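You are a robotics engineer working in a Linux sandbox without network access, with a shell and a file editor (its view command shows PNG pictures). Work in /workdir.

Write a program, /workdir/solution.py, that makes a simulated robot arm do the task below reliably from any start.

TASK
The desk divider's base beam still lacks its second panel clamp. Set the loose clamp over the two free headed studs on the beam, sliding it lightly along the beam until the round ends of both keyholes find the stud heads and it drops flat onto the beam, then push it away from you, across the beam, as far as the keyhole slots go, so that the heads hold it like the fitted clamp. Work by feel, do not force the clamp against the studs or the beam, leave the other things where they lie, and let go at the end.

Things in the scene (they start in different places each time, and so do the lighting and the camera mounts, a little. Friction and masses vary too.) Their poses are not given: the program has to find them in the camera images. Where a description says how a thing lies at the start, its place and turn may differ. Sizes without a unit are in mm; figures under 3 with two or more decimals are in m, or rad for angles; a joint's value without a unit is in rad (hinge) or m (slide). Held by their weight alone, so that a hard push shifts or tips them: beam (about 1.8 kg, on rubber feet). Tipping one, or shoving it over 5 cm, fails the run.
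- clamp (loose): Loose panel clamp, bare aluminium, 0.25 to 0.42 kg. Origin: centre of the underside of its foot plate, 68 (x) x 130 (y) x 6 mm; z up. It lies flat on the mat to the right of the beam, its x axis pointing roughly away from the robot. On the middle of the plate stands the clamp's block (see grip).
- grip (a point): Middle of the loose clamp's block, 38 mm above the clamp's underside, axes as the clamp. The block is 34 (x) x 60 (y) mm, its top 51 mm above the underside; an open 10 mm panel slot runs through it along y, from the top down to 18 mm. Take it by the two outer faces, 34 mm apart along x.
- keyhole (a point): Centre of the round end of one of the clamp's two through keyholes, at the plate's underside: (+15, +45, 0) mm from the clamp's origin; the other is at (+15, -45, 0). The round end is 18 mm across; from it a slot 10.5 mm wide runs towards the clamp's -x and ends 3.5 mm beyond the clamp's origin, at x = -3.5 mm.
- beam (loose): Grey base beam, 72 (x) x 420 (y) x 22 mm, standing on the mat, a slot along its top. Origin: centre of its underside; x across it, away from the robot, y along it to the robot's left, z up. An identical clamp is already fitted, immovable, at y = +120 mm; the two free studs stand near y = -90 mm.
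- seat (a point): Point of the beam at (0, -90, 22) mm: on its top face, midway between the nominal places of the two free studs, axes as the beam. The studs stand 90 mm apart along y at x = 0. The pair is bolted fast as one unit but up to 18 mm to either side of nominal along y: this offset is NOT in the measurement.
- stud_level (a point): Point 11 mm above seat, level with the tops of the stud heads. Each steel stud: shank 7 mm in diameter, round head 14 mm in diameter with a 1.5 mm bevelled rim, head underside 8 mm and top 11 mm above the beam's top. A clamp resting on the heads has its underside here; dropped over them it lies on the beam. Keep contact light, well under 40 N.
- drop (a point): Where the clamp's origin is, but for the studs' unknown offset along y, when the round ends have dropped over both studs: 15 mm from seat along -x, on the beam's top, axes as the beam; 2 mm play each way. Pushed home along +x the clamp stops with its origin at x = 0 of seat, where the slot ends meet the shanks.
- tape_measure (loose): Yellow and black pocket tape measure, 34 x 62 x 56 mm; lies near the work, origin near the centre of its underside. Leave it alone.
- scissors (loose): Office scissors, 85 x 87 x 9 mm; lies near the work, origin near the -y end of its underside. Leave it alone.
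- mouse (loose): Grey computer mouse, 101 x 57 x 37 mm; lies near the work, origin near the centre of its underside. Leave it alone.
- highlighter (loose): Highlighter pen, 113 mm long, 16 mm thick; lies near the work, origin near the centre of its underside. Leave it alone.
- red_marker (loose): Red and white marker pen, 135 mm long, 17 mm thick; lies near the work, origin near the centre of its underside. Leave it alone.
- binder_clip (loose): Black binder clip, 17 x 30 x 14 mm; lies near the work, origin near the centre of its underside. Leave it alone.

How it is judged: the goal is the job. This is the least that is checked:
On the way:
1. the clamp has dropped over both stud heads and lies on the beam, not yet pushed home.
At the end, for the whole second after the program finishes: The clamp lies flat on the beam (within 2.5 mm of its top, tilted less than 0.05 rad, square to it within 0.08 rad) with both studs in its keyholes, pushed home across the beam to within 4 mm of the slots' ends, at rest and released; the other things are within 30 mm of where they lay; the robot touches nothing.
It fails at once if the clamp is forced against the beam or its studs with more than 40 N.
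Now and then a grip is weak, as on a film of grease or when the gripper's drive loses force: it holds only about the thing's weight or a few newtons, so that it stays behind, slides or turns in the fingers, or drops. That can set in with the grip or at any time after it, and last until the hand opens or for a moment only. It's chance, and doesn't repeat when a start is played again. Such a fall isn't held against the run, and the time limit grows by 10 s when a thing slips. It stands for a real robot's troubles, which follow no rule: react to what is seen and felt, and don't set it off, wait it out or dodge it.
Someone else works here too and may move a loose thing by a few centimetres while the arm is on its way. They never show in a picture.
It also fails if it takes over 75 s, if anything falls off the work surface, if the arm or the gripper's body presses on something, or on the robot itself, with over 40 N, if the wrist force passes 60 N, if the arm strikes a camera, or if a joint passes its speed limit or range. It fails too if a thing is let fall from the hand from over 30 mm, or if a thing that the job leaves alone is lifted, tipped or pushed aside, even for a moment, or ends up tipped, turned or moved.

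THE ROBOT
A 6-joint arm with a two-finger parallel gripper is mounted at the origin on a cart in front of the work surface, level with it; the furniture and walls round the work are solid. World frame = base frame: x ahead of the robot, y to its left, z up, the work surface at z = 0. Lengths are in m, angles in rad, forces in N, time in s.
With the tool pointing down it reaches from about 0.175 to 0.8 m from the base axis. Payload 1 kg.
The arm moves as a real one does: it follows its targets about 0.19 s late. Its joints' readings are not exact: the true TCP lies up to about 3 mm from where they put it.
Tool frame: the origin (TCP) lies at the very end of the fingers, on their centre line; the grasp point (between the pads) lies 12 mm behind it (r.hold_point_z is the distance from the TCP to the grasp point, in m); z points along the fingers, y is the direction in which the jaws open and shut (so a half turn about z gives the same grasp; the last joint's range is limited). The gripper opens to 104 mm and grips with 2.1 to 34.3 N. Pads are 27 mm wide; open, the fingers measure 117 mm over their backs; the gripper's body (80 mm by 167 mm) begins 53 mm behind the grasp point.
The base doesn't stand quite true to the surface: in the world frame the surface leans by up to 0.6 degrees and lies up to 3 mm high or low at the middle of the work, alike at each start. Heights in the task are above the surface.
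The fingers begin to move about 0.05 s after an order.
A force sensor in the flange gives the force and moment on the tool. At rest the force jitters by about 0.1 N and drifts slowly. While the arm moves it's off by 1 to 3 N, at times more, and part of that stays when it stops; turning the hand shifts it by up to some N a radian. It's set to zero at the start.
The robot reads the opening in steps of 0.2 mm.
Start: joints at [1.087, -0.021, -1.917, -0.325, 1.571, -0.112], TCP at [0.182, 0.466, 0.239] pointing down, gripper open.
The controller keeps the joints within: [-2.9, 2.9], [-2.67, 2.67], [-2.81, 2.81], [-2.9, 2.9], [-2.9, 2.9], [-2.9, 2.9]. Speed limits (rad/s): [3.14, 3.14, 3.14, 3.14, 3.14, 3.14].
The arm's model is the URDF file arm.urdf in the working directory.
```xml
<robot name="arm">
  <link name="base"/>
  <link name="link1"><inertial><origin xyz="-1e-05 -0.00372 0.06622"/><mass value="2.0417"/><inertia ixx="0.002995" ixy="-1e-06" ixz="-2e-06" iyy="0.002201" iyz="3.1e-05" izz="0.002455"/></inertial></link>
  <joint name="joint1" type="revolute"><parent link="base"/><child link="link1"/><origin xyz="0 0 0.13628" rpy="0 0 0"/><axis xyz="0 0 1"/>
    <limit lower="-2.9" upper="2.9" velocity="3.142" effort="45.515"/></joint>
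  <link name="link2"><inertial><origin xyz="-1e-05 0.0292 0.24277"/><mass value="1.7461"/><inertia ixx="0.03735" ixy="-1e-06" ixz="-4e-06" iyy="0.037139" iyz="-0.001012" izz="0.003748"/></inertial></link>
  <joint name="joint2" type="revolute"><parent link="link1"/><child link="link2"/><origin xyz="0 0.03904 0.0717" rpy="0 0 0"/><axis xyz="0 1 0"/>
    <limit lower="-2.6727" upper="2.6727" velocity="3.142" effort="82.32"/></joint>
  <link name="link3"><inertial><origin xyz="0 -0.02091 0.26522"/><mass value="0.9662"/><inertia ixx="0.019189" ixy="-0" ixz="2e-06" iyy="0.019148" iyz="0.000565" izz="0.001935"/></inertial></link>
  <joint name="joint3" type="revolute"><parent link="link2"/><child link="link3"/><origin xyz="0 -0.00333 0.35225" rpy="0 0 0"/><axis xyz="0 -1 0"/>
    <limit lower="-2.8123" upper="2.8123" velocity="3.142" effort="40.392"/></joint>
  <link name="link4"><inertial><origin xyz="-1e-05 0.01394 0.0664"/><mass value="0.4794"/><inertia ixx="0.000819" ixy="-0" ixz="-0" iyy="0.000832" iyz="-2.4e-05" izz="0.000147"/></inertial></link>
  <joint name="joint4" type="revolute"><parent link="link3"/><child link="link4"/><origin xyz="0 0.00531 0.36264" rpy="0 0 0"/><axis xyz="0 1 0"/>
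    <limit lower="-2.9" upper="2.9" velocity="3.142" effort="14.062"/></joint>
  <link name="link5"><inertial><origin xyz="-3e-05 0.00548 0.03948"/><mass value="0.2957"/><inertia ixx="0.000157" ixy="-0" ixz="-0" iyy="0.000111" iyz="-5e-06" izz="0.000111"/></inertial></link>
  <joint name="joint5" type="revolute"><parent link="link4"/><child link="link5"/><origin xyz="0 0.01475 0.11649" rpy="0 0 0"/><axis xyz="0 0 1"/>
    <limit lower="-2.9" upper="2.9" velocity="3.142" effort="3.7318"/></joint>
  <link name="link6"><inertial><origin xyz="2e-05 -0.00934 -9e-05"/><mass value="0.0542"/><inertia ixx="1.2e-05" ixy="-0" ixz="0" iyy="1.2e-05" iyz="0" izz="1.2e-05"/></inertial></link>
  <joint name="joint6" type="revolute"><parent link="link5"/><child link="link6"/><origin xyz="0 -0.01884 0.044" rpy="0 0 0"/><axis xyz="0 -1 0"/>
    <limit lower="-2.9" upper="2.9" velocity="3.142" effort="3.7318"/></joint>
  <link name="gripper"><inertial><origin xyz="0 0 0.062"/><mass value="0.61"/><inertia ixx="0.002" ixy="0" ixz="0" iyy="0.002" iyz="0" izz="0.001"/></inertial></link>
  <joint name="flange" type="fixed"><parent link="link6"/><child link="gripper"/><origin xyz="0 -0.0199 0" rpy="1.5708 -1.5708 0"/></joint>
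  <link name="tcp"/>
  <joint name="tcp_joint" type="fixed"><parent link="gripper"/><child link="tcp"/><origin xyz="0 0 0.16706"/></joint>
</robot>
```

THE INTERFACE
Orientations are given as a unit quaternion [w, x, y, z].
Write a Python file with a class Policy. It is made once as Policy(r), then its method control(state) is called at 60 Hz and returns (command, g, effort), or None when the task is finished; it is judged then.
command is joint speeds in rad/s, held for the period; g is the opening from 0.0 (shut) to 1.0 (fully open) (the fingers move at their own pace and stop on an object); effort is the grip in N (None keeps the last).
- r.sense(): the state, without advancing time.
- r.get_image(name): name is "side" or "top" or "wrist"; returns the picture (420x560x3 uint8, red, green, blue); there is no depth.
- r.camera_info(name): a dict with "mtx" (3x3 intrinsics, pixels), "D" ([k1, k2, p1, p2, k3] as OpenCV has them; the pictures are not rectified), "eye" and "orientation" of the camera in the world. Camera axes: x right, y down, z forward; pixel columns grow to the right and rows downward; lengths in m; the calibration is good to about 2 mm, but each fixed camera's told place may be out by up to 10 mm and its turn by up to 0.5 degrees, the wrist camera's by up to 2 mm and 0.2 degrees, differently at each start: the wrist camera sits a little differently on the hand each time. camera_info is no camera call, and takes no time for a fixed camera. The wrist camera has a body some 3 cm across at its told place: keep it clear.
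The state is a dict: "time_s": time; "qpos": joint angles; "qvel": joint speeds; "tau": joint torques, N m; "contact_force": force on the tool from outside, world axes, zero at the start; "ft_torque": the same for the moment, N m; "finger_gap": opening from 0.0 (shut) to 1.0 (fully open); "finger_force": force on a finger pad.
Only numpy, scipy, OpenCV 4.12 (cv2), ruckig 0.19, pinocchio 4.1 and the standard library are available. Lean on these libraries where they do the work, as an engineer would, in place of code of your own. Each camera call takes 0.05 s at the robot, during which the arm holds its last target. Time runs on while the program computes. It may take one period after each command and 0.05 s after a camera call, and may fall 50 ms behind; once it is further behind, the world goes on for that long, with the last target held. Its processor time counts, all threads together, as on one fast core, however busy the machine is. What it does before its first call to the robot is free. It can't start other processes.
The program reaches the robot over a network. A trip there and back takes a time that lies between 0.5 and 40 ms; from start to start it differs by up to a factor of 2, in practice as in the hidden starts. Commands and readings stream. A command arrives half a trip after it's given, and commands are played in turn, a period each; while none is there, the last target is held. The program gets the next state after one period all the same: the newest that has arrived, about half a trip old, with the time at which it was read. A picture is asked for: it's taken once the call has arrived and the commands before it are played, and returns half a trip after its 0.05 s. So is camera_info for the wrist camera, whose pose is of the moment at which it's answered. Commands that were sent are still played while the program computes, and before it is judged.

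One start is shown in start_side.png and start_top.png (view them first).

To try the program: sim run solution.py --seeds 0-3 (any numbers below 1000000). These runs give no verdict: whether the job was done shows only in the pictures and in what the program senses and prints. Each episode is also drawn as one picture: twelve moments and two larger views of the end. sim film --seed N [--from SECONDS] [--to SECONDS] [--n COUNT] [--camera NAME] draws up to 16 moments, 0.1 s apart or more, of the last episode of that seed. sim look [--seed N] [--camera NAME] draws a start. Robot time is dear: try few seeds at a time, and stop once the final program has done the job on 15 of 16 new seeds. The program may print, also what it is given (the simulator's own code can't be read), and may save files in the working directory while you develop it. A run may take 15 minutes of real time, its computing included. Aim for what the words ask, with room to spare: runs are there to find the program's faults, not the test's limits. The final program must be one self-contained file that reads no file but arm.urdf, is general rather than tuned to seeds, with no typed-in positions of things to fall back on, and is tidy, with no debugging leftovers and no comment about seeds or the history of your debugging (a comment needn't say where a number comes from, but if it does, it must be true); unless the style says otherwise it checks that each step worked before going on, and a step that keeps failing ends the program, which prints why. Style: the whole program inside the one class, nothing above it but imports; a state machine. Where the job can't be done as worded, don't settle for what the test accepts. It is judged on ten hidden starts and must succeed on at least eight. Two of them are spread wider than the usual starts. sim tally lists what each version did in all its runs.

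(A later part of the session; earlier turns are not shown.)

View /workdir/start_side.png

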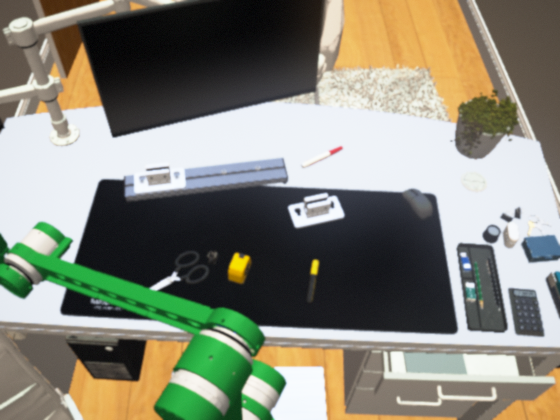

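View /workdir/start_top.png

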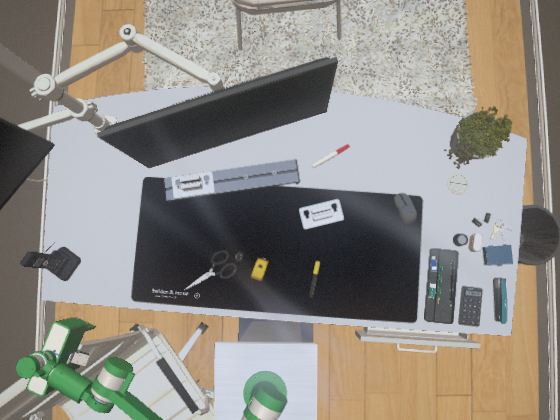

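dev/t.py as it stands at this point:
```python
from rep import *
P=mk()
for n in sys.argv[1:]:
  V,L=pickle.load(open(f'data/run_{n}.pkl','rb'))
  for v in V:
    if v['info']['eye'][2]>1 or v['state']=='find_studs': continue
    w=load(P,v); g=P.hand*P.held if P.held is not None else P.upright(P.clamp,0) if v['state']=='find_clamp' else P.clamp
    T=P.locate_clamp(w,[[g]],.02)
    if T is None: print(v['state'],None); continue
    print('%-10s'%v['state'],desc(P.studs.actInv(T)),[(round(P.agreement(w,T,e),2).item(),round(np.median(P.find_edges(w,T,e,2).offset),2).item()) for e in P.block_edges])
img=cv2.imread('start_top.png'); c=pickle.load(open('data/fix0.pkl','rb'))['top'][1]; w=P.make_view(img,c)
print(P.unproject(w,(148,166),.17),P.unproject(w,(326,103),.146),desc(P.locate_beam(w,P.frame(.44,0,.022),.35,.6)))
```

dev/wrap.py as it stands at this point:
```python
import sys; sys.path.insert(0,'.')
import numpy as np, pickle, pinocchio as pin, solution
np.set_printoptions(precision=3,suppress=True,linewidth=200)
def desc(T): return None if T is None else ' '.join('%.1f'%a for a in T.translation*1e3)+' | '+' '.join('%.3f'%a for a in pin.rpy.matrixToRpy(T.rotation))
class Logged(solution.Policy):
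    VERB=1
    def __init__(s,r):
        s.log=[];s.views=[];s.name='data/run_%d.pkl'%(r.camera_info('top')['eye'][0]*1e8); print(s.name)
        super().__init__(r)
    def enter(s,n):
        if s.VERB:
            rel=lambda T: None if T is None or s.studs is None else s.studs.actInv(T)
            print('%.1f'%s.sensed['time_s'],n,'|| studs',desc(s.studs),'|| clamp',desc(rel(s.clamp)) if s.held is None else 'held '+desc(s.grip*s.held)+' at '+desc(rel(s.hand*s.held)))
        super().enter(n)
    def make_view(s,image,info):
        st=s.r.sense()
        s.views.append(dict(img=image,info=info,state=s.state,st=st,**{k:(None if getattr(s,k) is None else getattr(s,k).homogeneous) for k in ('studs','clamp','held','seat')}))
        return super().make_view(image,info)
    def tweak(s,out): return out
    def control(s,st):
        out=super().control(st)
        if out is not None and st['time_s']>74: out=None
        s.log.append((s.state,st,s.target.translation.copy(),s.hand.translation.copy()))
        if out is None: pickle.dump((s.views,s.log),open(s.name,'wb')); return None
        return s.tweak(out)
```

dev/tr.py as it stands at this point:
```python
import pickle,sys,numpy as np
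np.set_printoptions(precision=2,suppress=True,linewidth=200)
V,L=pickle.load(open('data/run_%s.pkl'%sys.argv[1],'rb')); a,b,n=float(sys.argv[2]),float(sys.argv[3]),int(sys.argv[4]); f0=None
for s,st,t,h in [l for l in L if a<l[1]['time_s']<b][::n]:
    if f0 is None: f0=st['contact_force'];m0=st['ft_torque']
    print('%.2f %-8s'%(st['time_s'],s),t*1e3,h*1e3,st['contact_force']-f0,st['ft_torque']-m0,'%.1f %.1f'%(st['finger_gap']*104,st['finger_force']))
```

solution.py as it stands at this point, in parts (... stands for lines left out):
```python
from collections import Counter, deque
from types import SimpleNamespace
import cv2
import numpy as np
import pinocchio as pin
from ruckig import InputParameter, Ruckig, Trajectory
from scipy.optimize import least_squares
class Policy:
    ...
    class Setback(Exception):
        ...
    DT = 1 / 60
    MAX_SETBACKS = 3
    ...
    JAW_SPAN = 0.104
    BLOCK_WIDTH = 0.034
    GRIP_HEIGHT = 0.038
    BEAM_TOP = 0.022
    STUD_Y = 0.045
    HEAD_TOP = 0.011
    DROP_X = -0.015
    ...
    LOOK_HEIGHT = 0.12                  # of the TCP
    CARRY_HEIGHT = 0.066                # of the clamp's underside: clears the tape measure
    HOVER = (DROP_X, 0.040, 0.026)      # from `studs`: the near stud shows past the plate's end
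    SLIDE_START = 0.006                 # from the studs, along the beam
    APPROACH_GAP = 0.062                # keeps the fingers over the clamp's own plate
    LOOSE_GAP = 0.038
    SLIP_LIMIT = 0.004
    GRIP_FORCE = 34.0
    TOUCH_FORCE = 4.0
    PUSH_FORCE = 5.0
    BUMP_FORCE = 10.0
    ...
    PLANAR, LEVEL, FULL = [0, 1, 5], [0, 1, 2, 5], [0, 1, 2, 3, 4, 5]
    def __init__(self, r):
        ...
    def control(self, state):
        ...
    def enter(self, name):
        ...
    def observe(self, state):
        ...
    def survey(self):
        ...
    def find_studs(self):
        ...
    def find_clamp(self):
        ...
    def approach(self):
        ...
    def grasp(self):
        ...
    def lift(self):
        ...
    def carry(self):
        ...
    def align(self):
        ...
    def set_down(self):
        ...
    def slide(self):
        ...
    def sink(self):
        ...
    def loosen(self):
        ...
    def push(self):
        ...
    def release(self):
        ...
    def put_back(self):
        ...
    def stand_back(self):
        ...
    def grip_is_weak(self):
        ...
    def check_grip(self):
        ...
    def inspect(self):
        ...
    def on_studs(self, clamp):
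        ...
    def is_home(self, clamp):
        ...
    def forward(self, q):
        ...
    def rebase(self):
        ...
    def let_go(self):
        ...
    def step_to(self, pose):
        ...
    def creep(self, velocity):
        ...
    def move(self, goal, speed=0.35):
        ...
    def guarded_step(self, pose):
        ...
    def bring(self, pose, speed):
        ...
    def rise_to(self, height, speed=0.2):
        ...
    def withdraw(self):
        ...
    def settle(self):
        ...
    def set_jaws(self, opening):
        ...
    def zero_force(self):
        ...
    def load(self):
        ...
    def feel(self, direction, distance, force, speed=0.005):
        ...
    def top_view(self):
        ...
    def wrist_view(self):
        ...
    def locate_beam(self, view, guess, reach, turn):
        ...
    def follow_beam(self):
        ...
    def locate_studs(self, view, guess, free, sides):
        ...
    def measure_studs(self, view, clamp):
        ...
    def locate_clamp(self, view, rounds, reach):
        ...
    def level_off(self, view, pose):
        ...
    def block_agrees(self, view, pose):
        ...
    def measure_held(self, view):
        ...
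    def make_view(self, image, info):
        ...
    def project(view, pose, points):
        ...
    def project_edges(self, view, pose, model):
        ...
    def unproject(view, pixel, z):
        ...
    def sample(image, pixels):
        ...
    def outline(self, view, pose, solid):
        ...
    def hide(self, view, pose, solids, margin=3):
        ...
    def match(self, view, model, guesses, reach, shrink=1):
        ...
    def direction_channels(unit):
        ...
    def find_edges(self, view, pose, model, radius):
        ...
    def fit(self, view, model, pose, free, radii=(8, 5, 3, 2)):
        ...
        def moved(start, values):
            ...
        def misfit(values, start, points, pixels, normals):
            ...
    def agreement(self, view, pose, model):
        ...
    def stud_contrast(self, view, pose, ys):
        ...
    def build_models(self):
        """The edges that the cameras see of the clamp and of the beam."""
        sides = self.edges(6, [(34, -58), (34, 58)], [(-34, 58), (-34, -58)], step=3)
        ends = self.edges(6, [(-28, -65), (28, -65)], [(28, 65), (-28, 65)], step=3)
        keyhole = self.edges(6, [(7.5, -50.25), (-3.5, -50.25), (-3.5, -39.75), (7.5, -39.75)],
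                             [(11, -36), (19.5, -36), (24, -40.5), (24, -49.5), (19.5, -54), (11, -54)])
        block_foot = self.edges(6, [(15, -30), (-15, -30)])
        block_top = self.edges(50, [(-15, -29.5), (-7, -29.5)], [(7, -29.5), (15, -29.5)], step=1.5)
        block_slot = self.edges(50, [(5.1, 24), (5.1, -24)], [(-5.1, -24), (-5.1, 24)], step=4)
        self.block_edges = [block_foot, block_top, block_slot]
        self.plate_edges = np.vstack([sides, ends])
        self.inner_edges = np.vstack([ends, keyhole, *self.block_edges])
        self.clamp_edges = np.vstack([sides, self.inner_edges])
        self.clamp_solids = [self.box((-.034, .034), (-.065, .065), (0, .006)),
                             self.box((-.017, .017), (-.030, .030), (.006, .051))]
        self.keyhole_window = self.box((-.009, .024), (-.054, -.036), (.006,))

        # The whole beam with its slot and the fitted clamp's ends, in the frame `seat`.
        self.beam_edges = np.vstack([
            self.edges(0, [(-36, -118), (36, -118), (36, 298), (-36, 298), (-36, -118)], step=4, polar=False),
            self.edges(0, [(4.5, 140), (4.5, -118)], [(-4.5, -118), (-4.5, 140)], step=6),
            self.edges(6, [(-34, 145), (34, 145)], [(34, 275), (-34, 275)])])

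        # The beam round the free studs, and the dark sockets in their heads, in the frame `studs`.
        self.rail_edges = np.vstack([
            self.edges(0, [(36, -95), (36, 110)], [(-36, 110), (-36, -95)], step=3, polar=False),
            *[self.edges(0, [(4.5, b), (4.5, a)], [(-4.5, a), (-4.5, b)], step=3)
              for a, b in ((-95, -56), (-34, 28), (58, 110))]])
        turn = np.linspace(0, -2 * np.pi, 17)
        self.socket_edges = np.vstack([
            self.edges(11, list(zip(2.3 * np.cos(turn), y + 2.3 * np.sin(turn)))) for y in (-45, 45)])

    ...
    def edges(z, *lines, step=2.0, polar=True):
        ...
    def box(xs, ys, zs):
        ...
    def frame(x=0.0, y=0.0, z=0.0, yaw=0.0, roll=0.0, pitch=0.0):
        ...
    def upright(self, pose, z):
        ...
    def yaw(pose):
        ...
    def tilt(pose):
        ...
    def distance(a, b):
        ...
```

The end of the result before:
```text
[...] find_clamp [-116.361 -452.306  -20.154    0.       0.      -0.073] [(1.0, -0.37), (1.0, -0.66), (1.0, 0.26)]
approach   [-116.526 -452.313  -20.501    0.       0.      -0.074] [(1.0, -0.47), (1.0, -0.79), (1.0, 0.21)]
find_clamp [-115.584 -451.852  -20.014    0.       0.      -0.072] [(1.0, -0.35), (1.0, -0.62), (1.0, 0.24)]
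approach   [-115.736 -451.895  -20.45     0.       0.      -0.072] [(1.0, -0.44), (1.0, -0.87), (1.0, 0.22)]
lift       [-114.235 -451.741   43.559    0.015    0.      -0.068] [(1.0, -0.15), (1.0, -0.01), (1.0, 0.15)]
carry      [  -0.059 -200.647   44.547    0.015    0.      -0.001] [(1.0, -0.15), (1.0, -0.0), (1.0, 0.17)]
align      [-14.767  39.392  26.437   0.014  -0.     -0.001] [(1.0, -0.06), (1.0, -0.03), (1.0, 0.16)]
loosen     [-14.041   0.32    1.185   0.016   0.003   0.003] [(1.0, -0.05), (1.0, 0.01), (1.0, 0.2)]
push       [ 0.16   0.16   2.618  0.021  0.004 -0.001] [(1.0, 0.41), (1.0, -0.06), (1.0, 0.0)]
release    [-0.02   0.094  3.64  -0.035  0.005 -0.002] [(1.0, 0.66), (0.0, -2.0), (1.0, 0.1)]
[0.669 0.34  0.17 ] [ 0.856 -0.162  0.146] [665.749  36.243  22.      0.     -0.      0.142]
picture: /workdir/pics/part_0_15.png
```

```bash
cd /workdir; sed -i 's/\[(-15, -29.5), (-7, -29.5)\], \[(7, -29.5), (15, -29.5)\]/[(-15, -29.75), (-7, -29.75)], [(7, -29.75), (15, -29.75)]/; s/\[(15, -30), (-15, -30)\]/[(15, -29.85), (-15, -29.85)]/' solution.py; python3 dev/t.py 44834357 42676073 42777047 | cut -c1-140
cat > dev/mkfault.sh <<'E'
# name condition duration g effort
cat > dev/f_$1.py <<F
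import sys; sys.path.insert(0,'dev')
import wrap
class Policy(wrap.Logged):
    t0=None; over=False
    def tweak(s,out):
        t=s.sensed['time_s']
        y=s.studs.actInv(s.hand).translation[1] if s.studs is not None else 0
        if s.t0 is None and ($2): s.t0=t; print('FAULT',t)
        if s.t0 is not None and s.opening>0: s.over=True
        if s.t0 is not None and t<s.t0+$3 and not s.over: return out[0],$4,$5
        return out
F
E
bash dev/mkfault.sh end "s.state=='carry' and s.held_seen and -0.15<y<-0.1 and s.trail[-1][1]-s.trail[0][1]>0.01" 0.15 0.38 34
bash dev/mkfault.sh hover "s.state=='align'" 0.15 0.38 34
bash dev/mkfault.sh weak "s.state=='carry' and y>-0.1" 30 0 2.1
sim run dev/f_end.py --seeds 1; sim run dev/f_hover.py --seeds 2;  sim run dev/f_weak.py --seeds 4
```

```text
find_clamp [  -3.52  -324.477  -20.617    0.      -0.       0.252] [(1.0, -0.13), (1.0, 0.25), (1.0, 0.17)]
approach   [  -3.827 -324.478  -21.032    0.      -0.       0.252] [(1.0, -0.08), (1.0, 0.3), (1.0, 0.02)]
lift       [  -4.706 -324.491   43.438    0.      -0.       0.253] [(1.0, -0.01), (1.0, 0.08), (1.0, -0.2)]
align      [-14.709  39.416  26.056   0.      0.     -0.002] [(1.0, 0.14), (1.0, 0.17), (1.0, -0.19)]
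loosen     [-14.089   1.141   0.      0.     -0.      0.002] [(1.0, -0.0), (1.0, 0.21), (1.0, -0.09)]
push       [ 0.2    0.323  0.     0.     0.    -0.002] [(1.0, -0.01), (1.0, 0.64), (1.0, 0.0)]
release    [ 0.062  1.032  0.     0.     0.    -0.001] [(1.0, 0.04), (1.0, 0.22), (1.0, 0.24)]
find_clamp [ -95.878 -216.609  -21.031    0.      -0.       0.151] [(1.0, -0.24), (1.0, -0.16), (1.0, 0.15)]
approach   [ -96.067 -216.456  -21.404    0.      -0.       0.151] [(1.0, -0.14), (1.0, -0.24), (1.0, 0.01)]
lift       [ -96.573 -216.348   41.679    0.      -0.       0.15 ] [(1.0, -0.1), (1.0, -0.37), (1.0, -0.17)]
carry      [  -0.142 -200.315   43.799    0.       0.      -0.   ] [(1.0, -0.11), (1.0, -0.31), (1.0, -0.17)]
align      [-15.038  39.028  25.705   0.      0.     -0.002] [(1.0, 0.02), (1.0, -0.23), (1.0, -0.13)]
loosen     [-13.845  -0.084   0.      0.     -0.      0.005] [(1.0, 0.03), (1.0, -0.65), (1.0, -0.1)]
push       [ 0.475  0.295  0.     0.    -0.     0.002] [(1.0, 0.01), (1.0, -0.69), (1.0, 0.01)]
release    [ 0.259 -0.142  0.     0.     0.    -0.002] [(1.0, -0.1), (1.0, -0.43), (1.0, 0.21)]
find_clamp [-116.362 -452.317  -20.144    0.       0.      -0.073] [(1.0, -0.13), (1.0, -0.15), (1.0, 0.26)]
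approach   [-116.528 -452.323  -20.489    0.       0.      -0.074] [(1.0, -0.14), (1.0, -0.15), (1.0, 0.21)]
find_clamp [-115.583 -451.862  -20.008    0.       0.      -0.072] [(1.0, -0.09), (1.0, -0.09), (1.0, 0.24)]
approach   [-115.736 -451.914  -20.441    0.       0.      -0.072] [(1.0, -0.15), (1.0, -0.21), (1.0, 0.24)]
lift       [-114.23  -451.882   42.848    0.       0.      -0.068] [(1.0, -0.06), (1.0, -0.88), (1.0, 0.24)]
carry      [  -0.048 -200.787   43.838    0.       0.      -0.001] [(1.0, -0.06), (1.0, -0.85), (1.0, 0.26)]
align      [-14.769  39.253  25.748   0.      0.     -0.   ] [(1.0, 0.0), (1.0, -0.76), (1.0, 0.27)]
loosen     [-13.882   0.232   0.      0.     -0.      0.002] [(1.0, -0.07), (1.0, -0.69), (1.0, 0.34)]
push       [ 0.348  0.159  0.     0.     0.    -0.001] [(1.0, -0.08), (1.0, -0.55), (1.0, 0.31)]
release    [ 0.345  0.703  0.     0.    -0.     0.002] [(1.0, -0.06), (1.0, -0.45), (1.0, 0.39)]
[0.669 0.34  0.17 ] [ 0.856 -0.162  0.146] [665.749  36.243  22.      0.     -0.      0.142]
seed 1: ran (54.13 s, 3.1 s of it while the program computed)
  peaks (forces smoothed over 0.04 s; joint_speed as a share of its limit): {'wrist_N': 10.47, 'joint_speed': 0.33}
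  printed:
    data/run_44312728.pkl
    0.0 survey || studs None || clamp None
    0.2 find_studs || studs None || clamp None
    4.0 find_clamp || studs 501.0 39.7 21.8 | 0.000 0.000 -0.022 || clamp -123.7 -388.4 -21.8 | 0.000 -0.000 0.122
    6.4 approach || studs 501.0 39.7 21.8 | 0.000 0.000 -0.022 || clamp -116.0 -399.3 -20.1 | 0.000 -0.000 0.095
    9.2 grasp || studs 501.0 39.7 21.8 | 0.000 0.000 -0.022 || clamp -116.1 -399.3 -20.2 | 0.000 -0.000 0.095
    9.5 lift || studs 501.0 39.7 21.8 | 0.000 0.000 -0.022 || clamp held 0.0 0.0 0.0 | 0.000 -0.000 0.000 at -116.4 -399.6 -20.2 | -0.001 0.001 0.094
    11.0 carry || studs 501.0 39.7 21.8 | 0.000 0.000 -0.022 || clamp held 1.0 0.2 -0.2 | -0.000 -0.000 0.003 at -115.2 -399.1 43.8 | 0.000 -0.000 0.098
    FAULT 14.0833
    In 'carry' the clamp has left the fingers; going on with 'find_clamp'.
    14.4 find_clamp || studs 501.0 39.7 21.8 | 0.000 0.000 -0.022 || clamp -4.3 -76.7 37.1 | -0.000 -0.007 0.003
    16.7 approach || studs 501.0 39.7 21.8 | 0.000 0.000 -0.022 || clamp -4.7 -104.8 4.5 | 0.125 0.001 0.021
    20.2 grasp || studs 501.0 39.7 21.8 | 0.000 0.000 -0.022 || clamp -4.7 -105.1 4.4 | 0.137 0.001 0.020
    20.5 lift || studs 501.0 39.7 21.8 | 0.000 0.000 -0.022 || clamp held 0.0 0.0 0.0 | 0.000 -0.000 0.000 at -4.6 -105.3 4.4 | 0.136 0.001 0.017
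    22.4 carry || studs 501.0 39.7 21.8 | 0.000 0.000 -0.022 || clamp held 1.0 0.0 -0.2 | 0.000 0.000 0.005 at -3.6 -106.0 44.0 | 0.000 -0.000 0.021
    24.6 align || studs 501.0 39.7 21.8 | 0.000 0.000 -0.022 || clamp held 1.0 0.0 -0.2 | 0.000 0.000 0.005 at -13.4 32.8 28.2 | 0.005 -0.001 0.008
    25.2 set_down || studs 500.8 39.5 21.8 | 0.000 0.000 -0.022 || clamp held 1.0 0.0 -0.2 | 0.000 0.000 0.005 at -14.7 39.3 26.0 | -0.001 -0.000 -0.001
    27.4 slide || studs 500.8 39.5 21.8 | 0.000 0.000 -0.022 || clamp held 1.0 0.0 -0.2 | 0.000 0.000 0.005 at -13.7 5.9 11.6 | -0.000 -0.004 -0.001
    29.5 sink || studs 500.8 39.5 21.8 | 0.000 0.000 -0.022 || clamp held 1.0 0.0 -0.2 | 0.000 0.000 0.005 at -14.8 0.4 9.1 | 0.000 -0.000 0.000
    31.3 loosen || studs 500.8 39.5 21.8 | 0.000 0.000 -0.022 || clamp -13.9 -0.2 1.1 | -0.000 -0.004 -0.000
    31.9 push || studs 500.8 39.5 21.8 | 0.000 0.000 -0.022 || clamp -13.8 0.1 0.0 | 0.000 0.000 -0.002
    In 'push' the hand met something; going on with 'find_clamp'.
    36.4 find_clamp || studs 500.8 39.5 21.8 | 0.000 0.000 -0.022 || clamp -13.8 0.1 0.0 | 0.000 0.000 -0.002
    38.6 approach || studs 500.8 39.5 21.8 | 0.000 0.000 -0.022 || clamp 0.3 -0.3 0.0 | 0.000 -0.000 0.002
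    41.6 loosen || studs 500.8 39.5 21.8 | 0.000 0.000 -0.022 || clamp 0.4 0.1 0.0 | 0.000 0.000 -0.000
    42.3 push || studs 500.9 39.5 21.8 | 0.000 0.000 -0.022 || clamp 0.2 -0.1 0.0 | 0.000 0.000 -0.001
    In 'push' the hand met something; going on with 'find_clamp'.
    43.6 find_clamp || studs 500.9 39.5 21.8 | 0.000 0.000 -0.022 || clamp 0.2 -0.1 0.0 | 0.000 0.000 -0.001
    45.7 approach || studs 500.9 39.5 21.8 | 0.000 0.000 -0.022 || clamp 0.4 0.1 0.0 | 0.000 -0.000 0.001
    48.5 loosen || studs 500.9 39.5 21.8 | 0.000 0.000 -0.022 || clamp 0.3 0.1 0.0 | 0.000 -0.000 0.002
    49.2 push || studs 500.9 39.6 21.8 | 0.000 0.000 -0.023 || clamp 0.2 -0.1 0.0 | 0.000 -0.000 0.001
    50.8 release || studs 500.8 39.5 21.8 | 0.000 0.000 -0.023 || clamp 0.2 -0.0 0.0 | 0.000 -0.000 0.001
    The clamp is home and released.
    52.6 done || studs 501.1 39.2 21.8 | 0.000 0.000 -0.023 || clamp 0.1 0.0 0.0 | 0.000 -0.000 0.002
seed 1 drawn, picture: /workdir/pics/film_25_1.png
1 run
seed 2: ran (13.87 s, 1.37 s of it while the program computed)
  peaks (forces smoothed over 0.04 s; joint_speed as a share of its limit): {'wrist_N': 10.09, 'joint_speed': 0.37}; upsets: ['clamp was moved 19 mm at 5.4 s']
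  printed:
    data/run_43310416.pkl
    0.0 survey || studs None || clamp None
    0.2 find_studs || studs None || clamp None
    4.5 find_clamp || studs 525.8 72.7 21.2 | 0.000 0.000 -0.131 || clamp 49.1 -282.0 -21.2 | 0.000 -0.000 0.231
    6.4 approach || studs 525.8 72.7 21.2 | 0.000 0.000 -0.131 || clamp 58.8 -290.1 -20.8 | 0.000 -0.000 0.270
    9.1 grasp || studs 525.8 72.7 21.2 | 0.000 0.000 -0.131 || clamp 58.9 -290.1 -21.1 | 0.000 -0.000 0.270
    9.4 lift || studs 525.8 72.7 21.2 | 0.000 0.000 -0.131 || clamp held 0.0 0.0 0.0 | 0.000 -0.000 0.000 at 59.2 -289.7 -21.0 | -0.000 -0.001 0.270
    In 'lift' the hand met something; going on with 'lift'.
    10.1 lift || studs 525.8 72.7 21.2 | 0.000 0.000 -0.131 || clamp held 0.0 0.0 0.0 | 0.000 -0.000 0.000 at 63.0 -290.8 -20.9 | -0.004 -0.005 0.267
    In 'lift' the hand met something; going on with 'lift'.
    10.9 lift || studs 525.8 72.7 21.2 | 0.000 0.000 -0.131 || clamp held 0.0 0.0 0.0 | 0.000 -0.000 0.000 at 65.0 -291.4 -20.8 | -0.004 -0.007 0.267
    In 'lift' the hand met something; going on with 'lift'.
    11.7 lift || studs 525.8 72.7 21.2 | 0.000 0.000 -0.131 || clamp held 0.0 0.0 0.0 | 0.000 -0.000 0.000 at 67.2 -291.6 -20.7 | -0.004 -0.010 0.266
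    Giving up, 'lift' keeps failing: the hand met something.
    12.6 failed || studs 525.8 72.7 21.2 | 0.000 0.000 -0.131 || clamp held 0.0 0.0 0.0 | 0.000 -0.000 0.000 at 69.8 -291.8 -20.7 | -0.003 -0.013 0.266
seed 2 drawn, picture: /workdir/pics/film_26_2.png
1 run
seed 4: ran (29.5 s, 1.76 s of it while the program computed)
  peaks (forces smoothed over 0.04 s; joint_speed as a share of its limit): {'wrist_N': 9.38, 'joint_speed': 0.49}
  printed:
    data/run_44580082.pkl
    0.0 survey || studs None || clamp None
    0.2 find_studs || studs None || clamp None
    4.4 find_clamp || studs 550.1 -17.3 20.2 | 0.000 0.000 -0.131 || clamp -55.9 -300.1 -20.2 | 0.000 -0.000 0.731
    6.4 approach || studs 550.1 -17.3 20.2 | 0.000 0.000 -0.131 || clamp -47.8 -304.8 -20.5 | 0.000 -0.000 0.710
    9.1 grasp || studs 550.1 -17.3 20.2 | 0.000 0.000 -0.131 || clamp -47.9 -304.8 -20.8 | 0.000 -0.000 0.710
    9.4 lift || studs 550.1 -17.3 20.2 | 0.000 0.000 -0.131 || clamp held 0.0 0.0 0.0 | 0.000 -0.000 0.000 at -47.7 -304.7 -20.7 | -0.000 0.000 0.710
    11.0 carry || studs 550.1 -17.3 20.2 | 0.000 0.000 -0.131 || clamp held -0.3 0.0 -0.5 | -0.000 0.000 -0.001 at -48.0 -304.9 45.2 | 0.000 -0.000 0.709
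    FAULT 13.9083
    14.5 align || studs 550.1 -17.3 20.2 | 0.000 0.000 -0.131 || clamp held -0.3 0.0 -0.5 | -0.000 0.000 -0.001 at -15.6 33.5 26.7 | 0.004 0.001 0.008
    15.1 set_down || studs 550.1 -17.6 20.2 | 0.000 0.000 -0.131 || clamp held -0.3 0.0 -0.5 | -0.000 0.000 -0.001 at -14.8 39.2 26.0 | -0.001 -0.000 -0.002
    17.3 slide || studs 550.1 -17.6 20.2 | 0.000 0.000 -0.131 || clamp held -0.3 0.0 -0.5 | -0.000 0.000 -0.001 at -13.8 6.1 11.6 | -0.000 -0.004 -0.002
    19.1 sink || studs 550.1 -17.6 20.2 | 0.000 0.000 -0.131 || clamp held -0.3 0.0 -0.5 | -0.000 0.000 -0.001 at -15.1 1.0 9.1 | -0.000 0.000 -0.000
    21.0 loosen || studs 550.1 -17.6 20.2 | 0.000 0.000 -0.131 || clamp -14.0 0.8 1.0 | -0.000 -0.004 0.002
    21.6 push || studs 549.9 -17.5 20.2 | 0.000 0.000 -0.131 || clamp -13.9 0.9 0.0 | 0.000 -0.000 0.005
    26.1 release || studs 549.8 -17.5 20.2 | 0.000 0.000 -0.131 || clamp 0.3 0.8 0.0 | 0.000 -0.000 0.000
    The clamp is home and released.
    28.0 done || studs 550.2 -17.6 20.2 | 0.000 0.000 -0.131 || clamp 0.1 0.8 0.0 | 0.000 -0.000 0.001
seed 4 drawn, picture: /workdir/pics/film_27_4.png
1 run
```

```bash
cd /workdir; python3 dev/tr.py 43310416 8.8 10.9 3;  python3 dev/tr.py 44312728 35.4 36.3 3
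```

View /workdir/pics/film_25_1.png

```text
8.82 approach [ 546.34 -222.58   26.64] [ 546.35 -222.4    28.46] [0. 0. 0.] [0. 0. 0.] 61.9 0.0
8.87 approach [ 546.34 -222.58   26.64] [ 546.41 -222.42   27.77] [-0.22  0.51  0.54] [ 0.02 -0.   -0.  ] 61.9 0.0
8.92 approach [ 546.34 -222.58   26.64] [ 546.47 -222.45   27.39] [-0.42  0.19  0.04] [ 0.01 -0.02 -0.02] 61.9 0.0
8.97 approach [ 546.34 -222.58   26.64] [ 546.5  -222.47   27.15] [-0.3   0.41 -0.1 ] [ 0.   -0.01 -0.  ] 61.9 0.0
9.02 approach [ 546.34 -222.58   26.64] [ 546.52 -222.48   27.  ] [-0.36  0.36  0.2 ] [ 0.   -0.01  0.01] 61.9 0.0
9.07 approach [ 546.34 -222.58   26.64] [ 546.52 -222.46   26.89] [-0.23  0.09  0.14] [-0.01 -0.02 -0.  ] 61.9 0.0
9.12 grasp    [ 546.34 -222.58   26.64] [ 546.52 -222.46   26.83] [-0.24  0.62  0.61] [ 0.   -0.01 -0.01] 61.9 0.0
9.17 grasp    [ 546.34 -222.58   26.64] [ 546.51 -222.47   26.79] [-0.37  0.48  0.18] [ 0.02 -0.01 -0.  ] 61.9 0.0
9.22 grasp    [ 546.34 -222.58   26.64] [ 546.5  -222.46   26.75] [-0.24  0.59 -0.08] [ 0.01 -0.02 -0.  ] 57.3 0.0
9.27 grasp    [ 546.34 -222.58   26.64] [ 546.5  -222.45   26.73] [-0.29  0.44  0.32] [ 0.01 -0.01 -0.  ] 46.3 0.0
9.32 grasp    [ 546.34 -222.58   26.64] [ 546.76 -222.29   26.84] [-6.32  5.57 10.3 ] [0.68 1.33 0.  ] 33.9 31.7
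9.37 grasp    [ 546.34 -222.58   26.64] [ 546.68 -222.25   26.78] [0.11 0.   0.94] [-0.03 -0.03  0.  ] 33.9 34.0
9.42 grasp    [ 546.34 -222.58   26.64] [ 546.67 -222.19   26.76] [-0.98  0.57  1.83] [ 0.1   0.16 -0.01] 33.9 34.0
9.47 lift     [ 546.34 -222.58   26.74] [ 546.68 -222.18   26.76] [-0.56  0.66  1.55] [ 0.09  0.16 -0.01] 33.9 34.0
9.52 lift     [ 546.34 -222.58   27.47] [ 546.67 -222.19   26.76] [-0.7   0.67  1.84] [0.11 0.17 0.01] 33.9 34.0
9.57 lift     [ 546.34 -222.58   29.45] [ 546.67 -222.19   26.76] [-0.34  0.83  1.67] [ 0.1   0.17 -0.  ] 33.9 34.0
9.62 lift     [ 548.66 -223.95   23.76] [ 546.67 -222.19   26.77] [-0.37  0.48  1.36] [ 0.09  0.13 -0.  ] 33.9 34.0
9.67 lift     [ 548.66 -223.95   23.76] [ 546.64 -222.18   26.76] [0.39 0.49 1.9 ] [ 0.01 -0.05 -0.  ] 33.9 34.0
9.72 lift     [ 548.66 -223.95   23.76] [ 546.76 -222.24   26.72] [-2.24  1.31  5.91] [ 0.25  0.51 -0.01] 33.9 34.0
9.77 lift     [ 548.66 -223.95   23.76] [ 547.57 -222.52   26.71] [-2.25  1.38  6.69] [ 0.3   0.66 -0.01] 33.9 34.0
9.82 lift     [ 548.66 -223.95   23.76] [ 548.41 -222.93   26.73] [-3.1   1.34  7.18] [ 0.38  0.82 -0.02] 33.9 34.0
9.87 lift     [ 548.66 -223.95   23.76] [ 549.09 -223.26   26.75] [-3.    1.8   8.49] [ 0.42  0.86 -0.03] 33.9 34.0
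9.92 lift     [ 548.66 -223.95   23.76] [ 549.54 -223.47   26.76] [-3.08  1.17  8.79] [ 0.45  0.9  -0.02] 33.9 34.0
9.97 lift     [ 548.66 -223.95   23.76] [ 549.84 -223.6    26.78] [-3.21  1.43  9.31] [ 0.48  0.9  -0.02] 33.9 34.0
10.02 lift     [ 548.66 -223.95   23.76] [ 550.03 -223.7    26.79] [-3.16  1.59  9.08] [ 0.51  0.92 -0.01] 33.9 34.0
10.07 lift     [ 548.66 -223.95   23.76] [ 550.14 -223.75   26.8 ] [-3.29  1.34  9.41] [ 0.52  0.92 -0.02] 33.9 34.0
10.12 lift     [ 548.66 -223.95   23.79] [ 550.22 -223.79   26.79] [-2.97  1.5   9.16] [ 0.51  0.94 -0.03] 33.9 34.0
10.17 lift     [ 548.66 -223.95   24.25] [ 550.26 -223.81   26.79] [-3.23  1.73  9.52] [ 0.53  0.94 -0.02] 33.9 34.0
10.22 lift     [ 548.66 -223.95   25.74] [ 550.28 -223.81   26.79] [-3.17  1.72  9.39] [ 0.51  0.94 -0.  ] 33.9 34.0
10.27 lift     [ 548.66 -223.95   28.78] [ 550.28 -223.8    26.8 ] [-3.03  1.54  9.1 ] [ 0.53  0.93 -0.01] 33.9 34.0
10.32 lift     [ 548.66 -223.95   33.06] [ 550.28 -223.8    26.8 ] [-2.83  1.65  8.77] [ 0.49  0.89 -0.  ] 33.9 34.0
10.37 lift     [ 548.66 -223.95   37.96] [ 550.18 -223.75   26.88] [ 0.8  -0.81  3.09] [-0.01 -0.1  -0.  ] 33.9 34.0
10.42 lift     [ 550.05 -223.9    22.96] [ 548.97 -223.47   26.79] [-0.34  0.39 -0.6 ] [-0.02 -0.07 -0.01] 33.9 34.0
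10.47 lift     [ 550.05 -223.9    22.96] [ 547.43 -222.69   27.15] [-0.72  0.46 -4.51] [ 0.03 -0.02  0.01] 33.9 34.0
10.52 lift     [ 550.05 -223.9    22.96] [ 547.56 -222.53   28.17] [ 1.24 -0.05 -3.38] [-0.09 -0.22 -0.  ] 33.9 34.0
10.57 lift     [ 550.05 -223.9    22.96] [ 547.6  -222.56   27.38] [-0.39  0.37 -3.81] [-0.01 -0.03 -0.01] 33.9 34.0
10.62 lift     [ 550.05 -223.9    22.96] [ 548.63 -222.94   26.78] [-1.06  0.58  0.49] [-0.01 -0.02 -0.  ] 33.9 34.0
10.67 lift     [ 550.05 -223.9    22.96] [ 549.7  -223.52   26.72] [-1.85  1.44  3.99] [ 0.21  0.6  -0.02] 33.9 34.0
10.72 lift     [ 550.05 -223.9    22.96] [ 550.61 -223.96   26.77] [-1.99  2.14  6.07] [ 0.33  0.68 -0.03] 33.9 34.0
10.77 lift     [ 550.05 -223.9    22.96] [ 551.26 -224.28   26.82] [-2.4   1.33  7.1 ] [ 0.41  0.77 -0.03] 33.9 34.0
10.82 lift     [ 550.05 -223.9    22.96] [ 551.65 -224.49   26.84] [-2.42  1.21  7.73] [ 0.44  0.81 -0.01] 33.9 34.0
10.87 lift     [ 550.05 -223.9    22.96] [ 551.89 -224.58   26.86] [-2.88  1.39  7.77] [ 0.46  0.84 -0.01] 33.9 34.0
35.42 push     [501.96  39.23  49.  ] [500.9   39.17  48.97] [0. 0. 0.] [0. 0. 0.] 38.1 0.3
35.47 push     [502.21  39.22  49.  ] [501.17  39.16  48.99] [-0.26 -0.31  0.11] [ 0.    0.01 -0.01] 38.1 0.3
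35.52 push     [502.46  39.22  49.  ] [501.4   39.16  48.98] [ 0.04 -0.66 -0.11] [-0.    0.03 -0.01] 38.1 0.3
35.57 push     [502.71  39.21  49.  ] [501.65  39.14  48.97] [-0.24 -0.28 -0.14] [-0.01  0.01 -0.01] 38.1 0.3
35.62 push     [502.96  39.2   49.  ] [501.89  39.13  48.98] [-0.15 -0.22  0.16] [-0.    0.07  0.01] 38.1 0.5
35.67 push     [503.21  39.2   49.  ] [502.04  39.12  48.94] [-1.32 -0.14  1.88] [-0.    0.34  0.02] 38.1 1.2
35.72 push     [503.46  39.19  49.  ] [502.13  39.12  48.94] [-3.26 -0.21  3.32] [0.01 0.66 0.04] 38.1 2.0
35.77 push     [503.38  39.2   49.  ] [502.2   39.11  48.9 ] [-4.52 -0.35  4.71] [0.01 0.98 0.03] 38.1 2.8
35.82 push     [502.63  39.21  49.  ] [502.28  39.1   48.89] [-6.53 -0.57  6.03] [0.03 1.3  0.04] 38.1 3.6
35.87 push     [499.43  39.23  51.65] [502.31  39.11  48.88] [-7.32 -0.13  6.93] [0.02 1.44 0.04] 38.1 3.9
35.92 push     [499.43  39.23  51.65] [502.3   39.11  48.88] [-6.97 -0.23  6.56] [0.03 1.42 0.04] 38.1 3.9
35.97 push     [499.43  39.23  51.65] [502.24  39.11  48.91] [-3.19 -0.42  1.82] [-0.    0.62  0.03] 38.1 2.0
36.02 push     [499.43  39.23  51.65] [502.04  39.12  49.3 ] [-0.25 -0.43 -0.74] [-0.02  0.07  0.01] 38.1 0.5
36.07 push     [499.43  39.23  51.65] [502.01  39.12  50.24] [ 0.45 -0.   -0.14] [-0.02 -0.03  0.01] 38.1 0.3
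36.12 push     [499.43  39.23  51.65] [501.97  39.13  51.15] [ 0.45 -0.46  0.27] [-0.   -0.09  0.02] 38.1 0.0
36.17 push     [499.43  39.23  51.65] [501.75  39.14  51.74] [ 0.93 -0.21  0.01] [-0.01 -0.11  0.01] 38.1 0.0
36.22 push     [499.43  39.23  51.65] [501.28  39.15  51.88] [ 1.06 -0.22 -0.06] [-0.   -0.1   0.01] 38.1 0.0
36.27 push     [499.43  39.23  51.65] [500.85  39.17  51.9 ] [ 0.99 -0.23  0.3 ] [ 0.01 -0.1   0.01] 38.1 0.0
```

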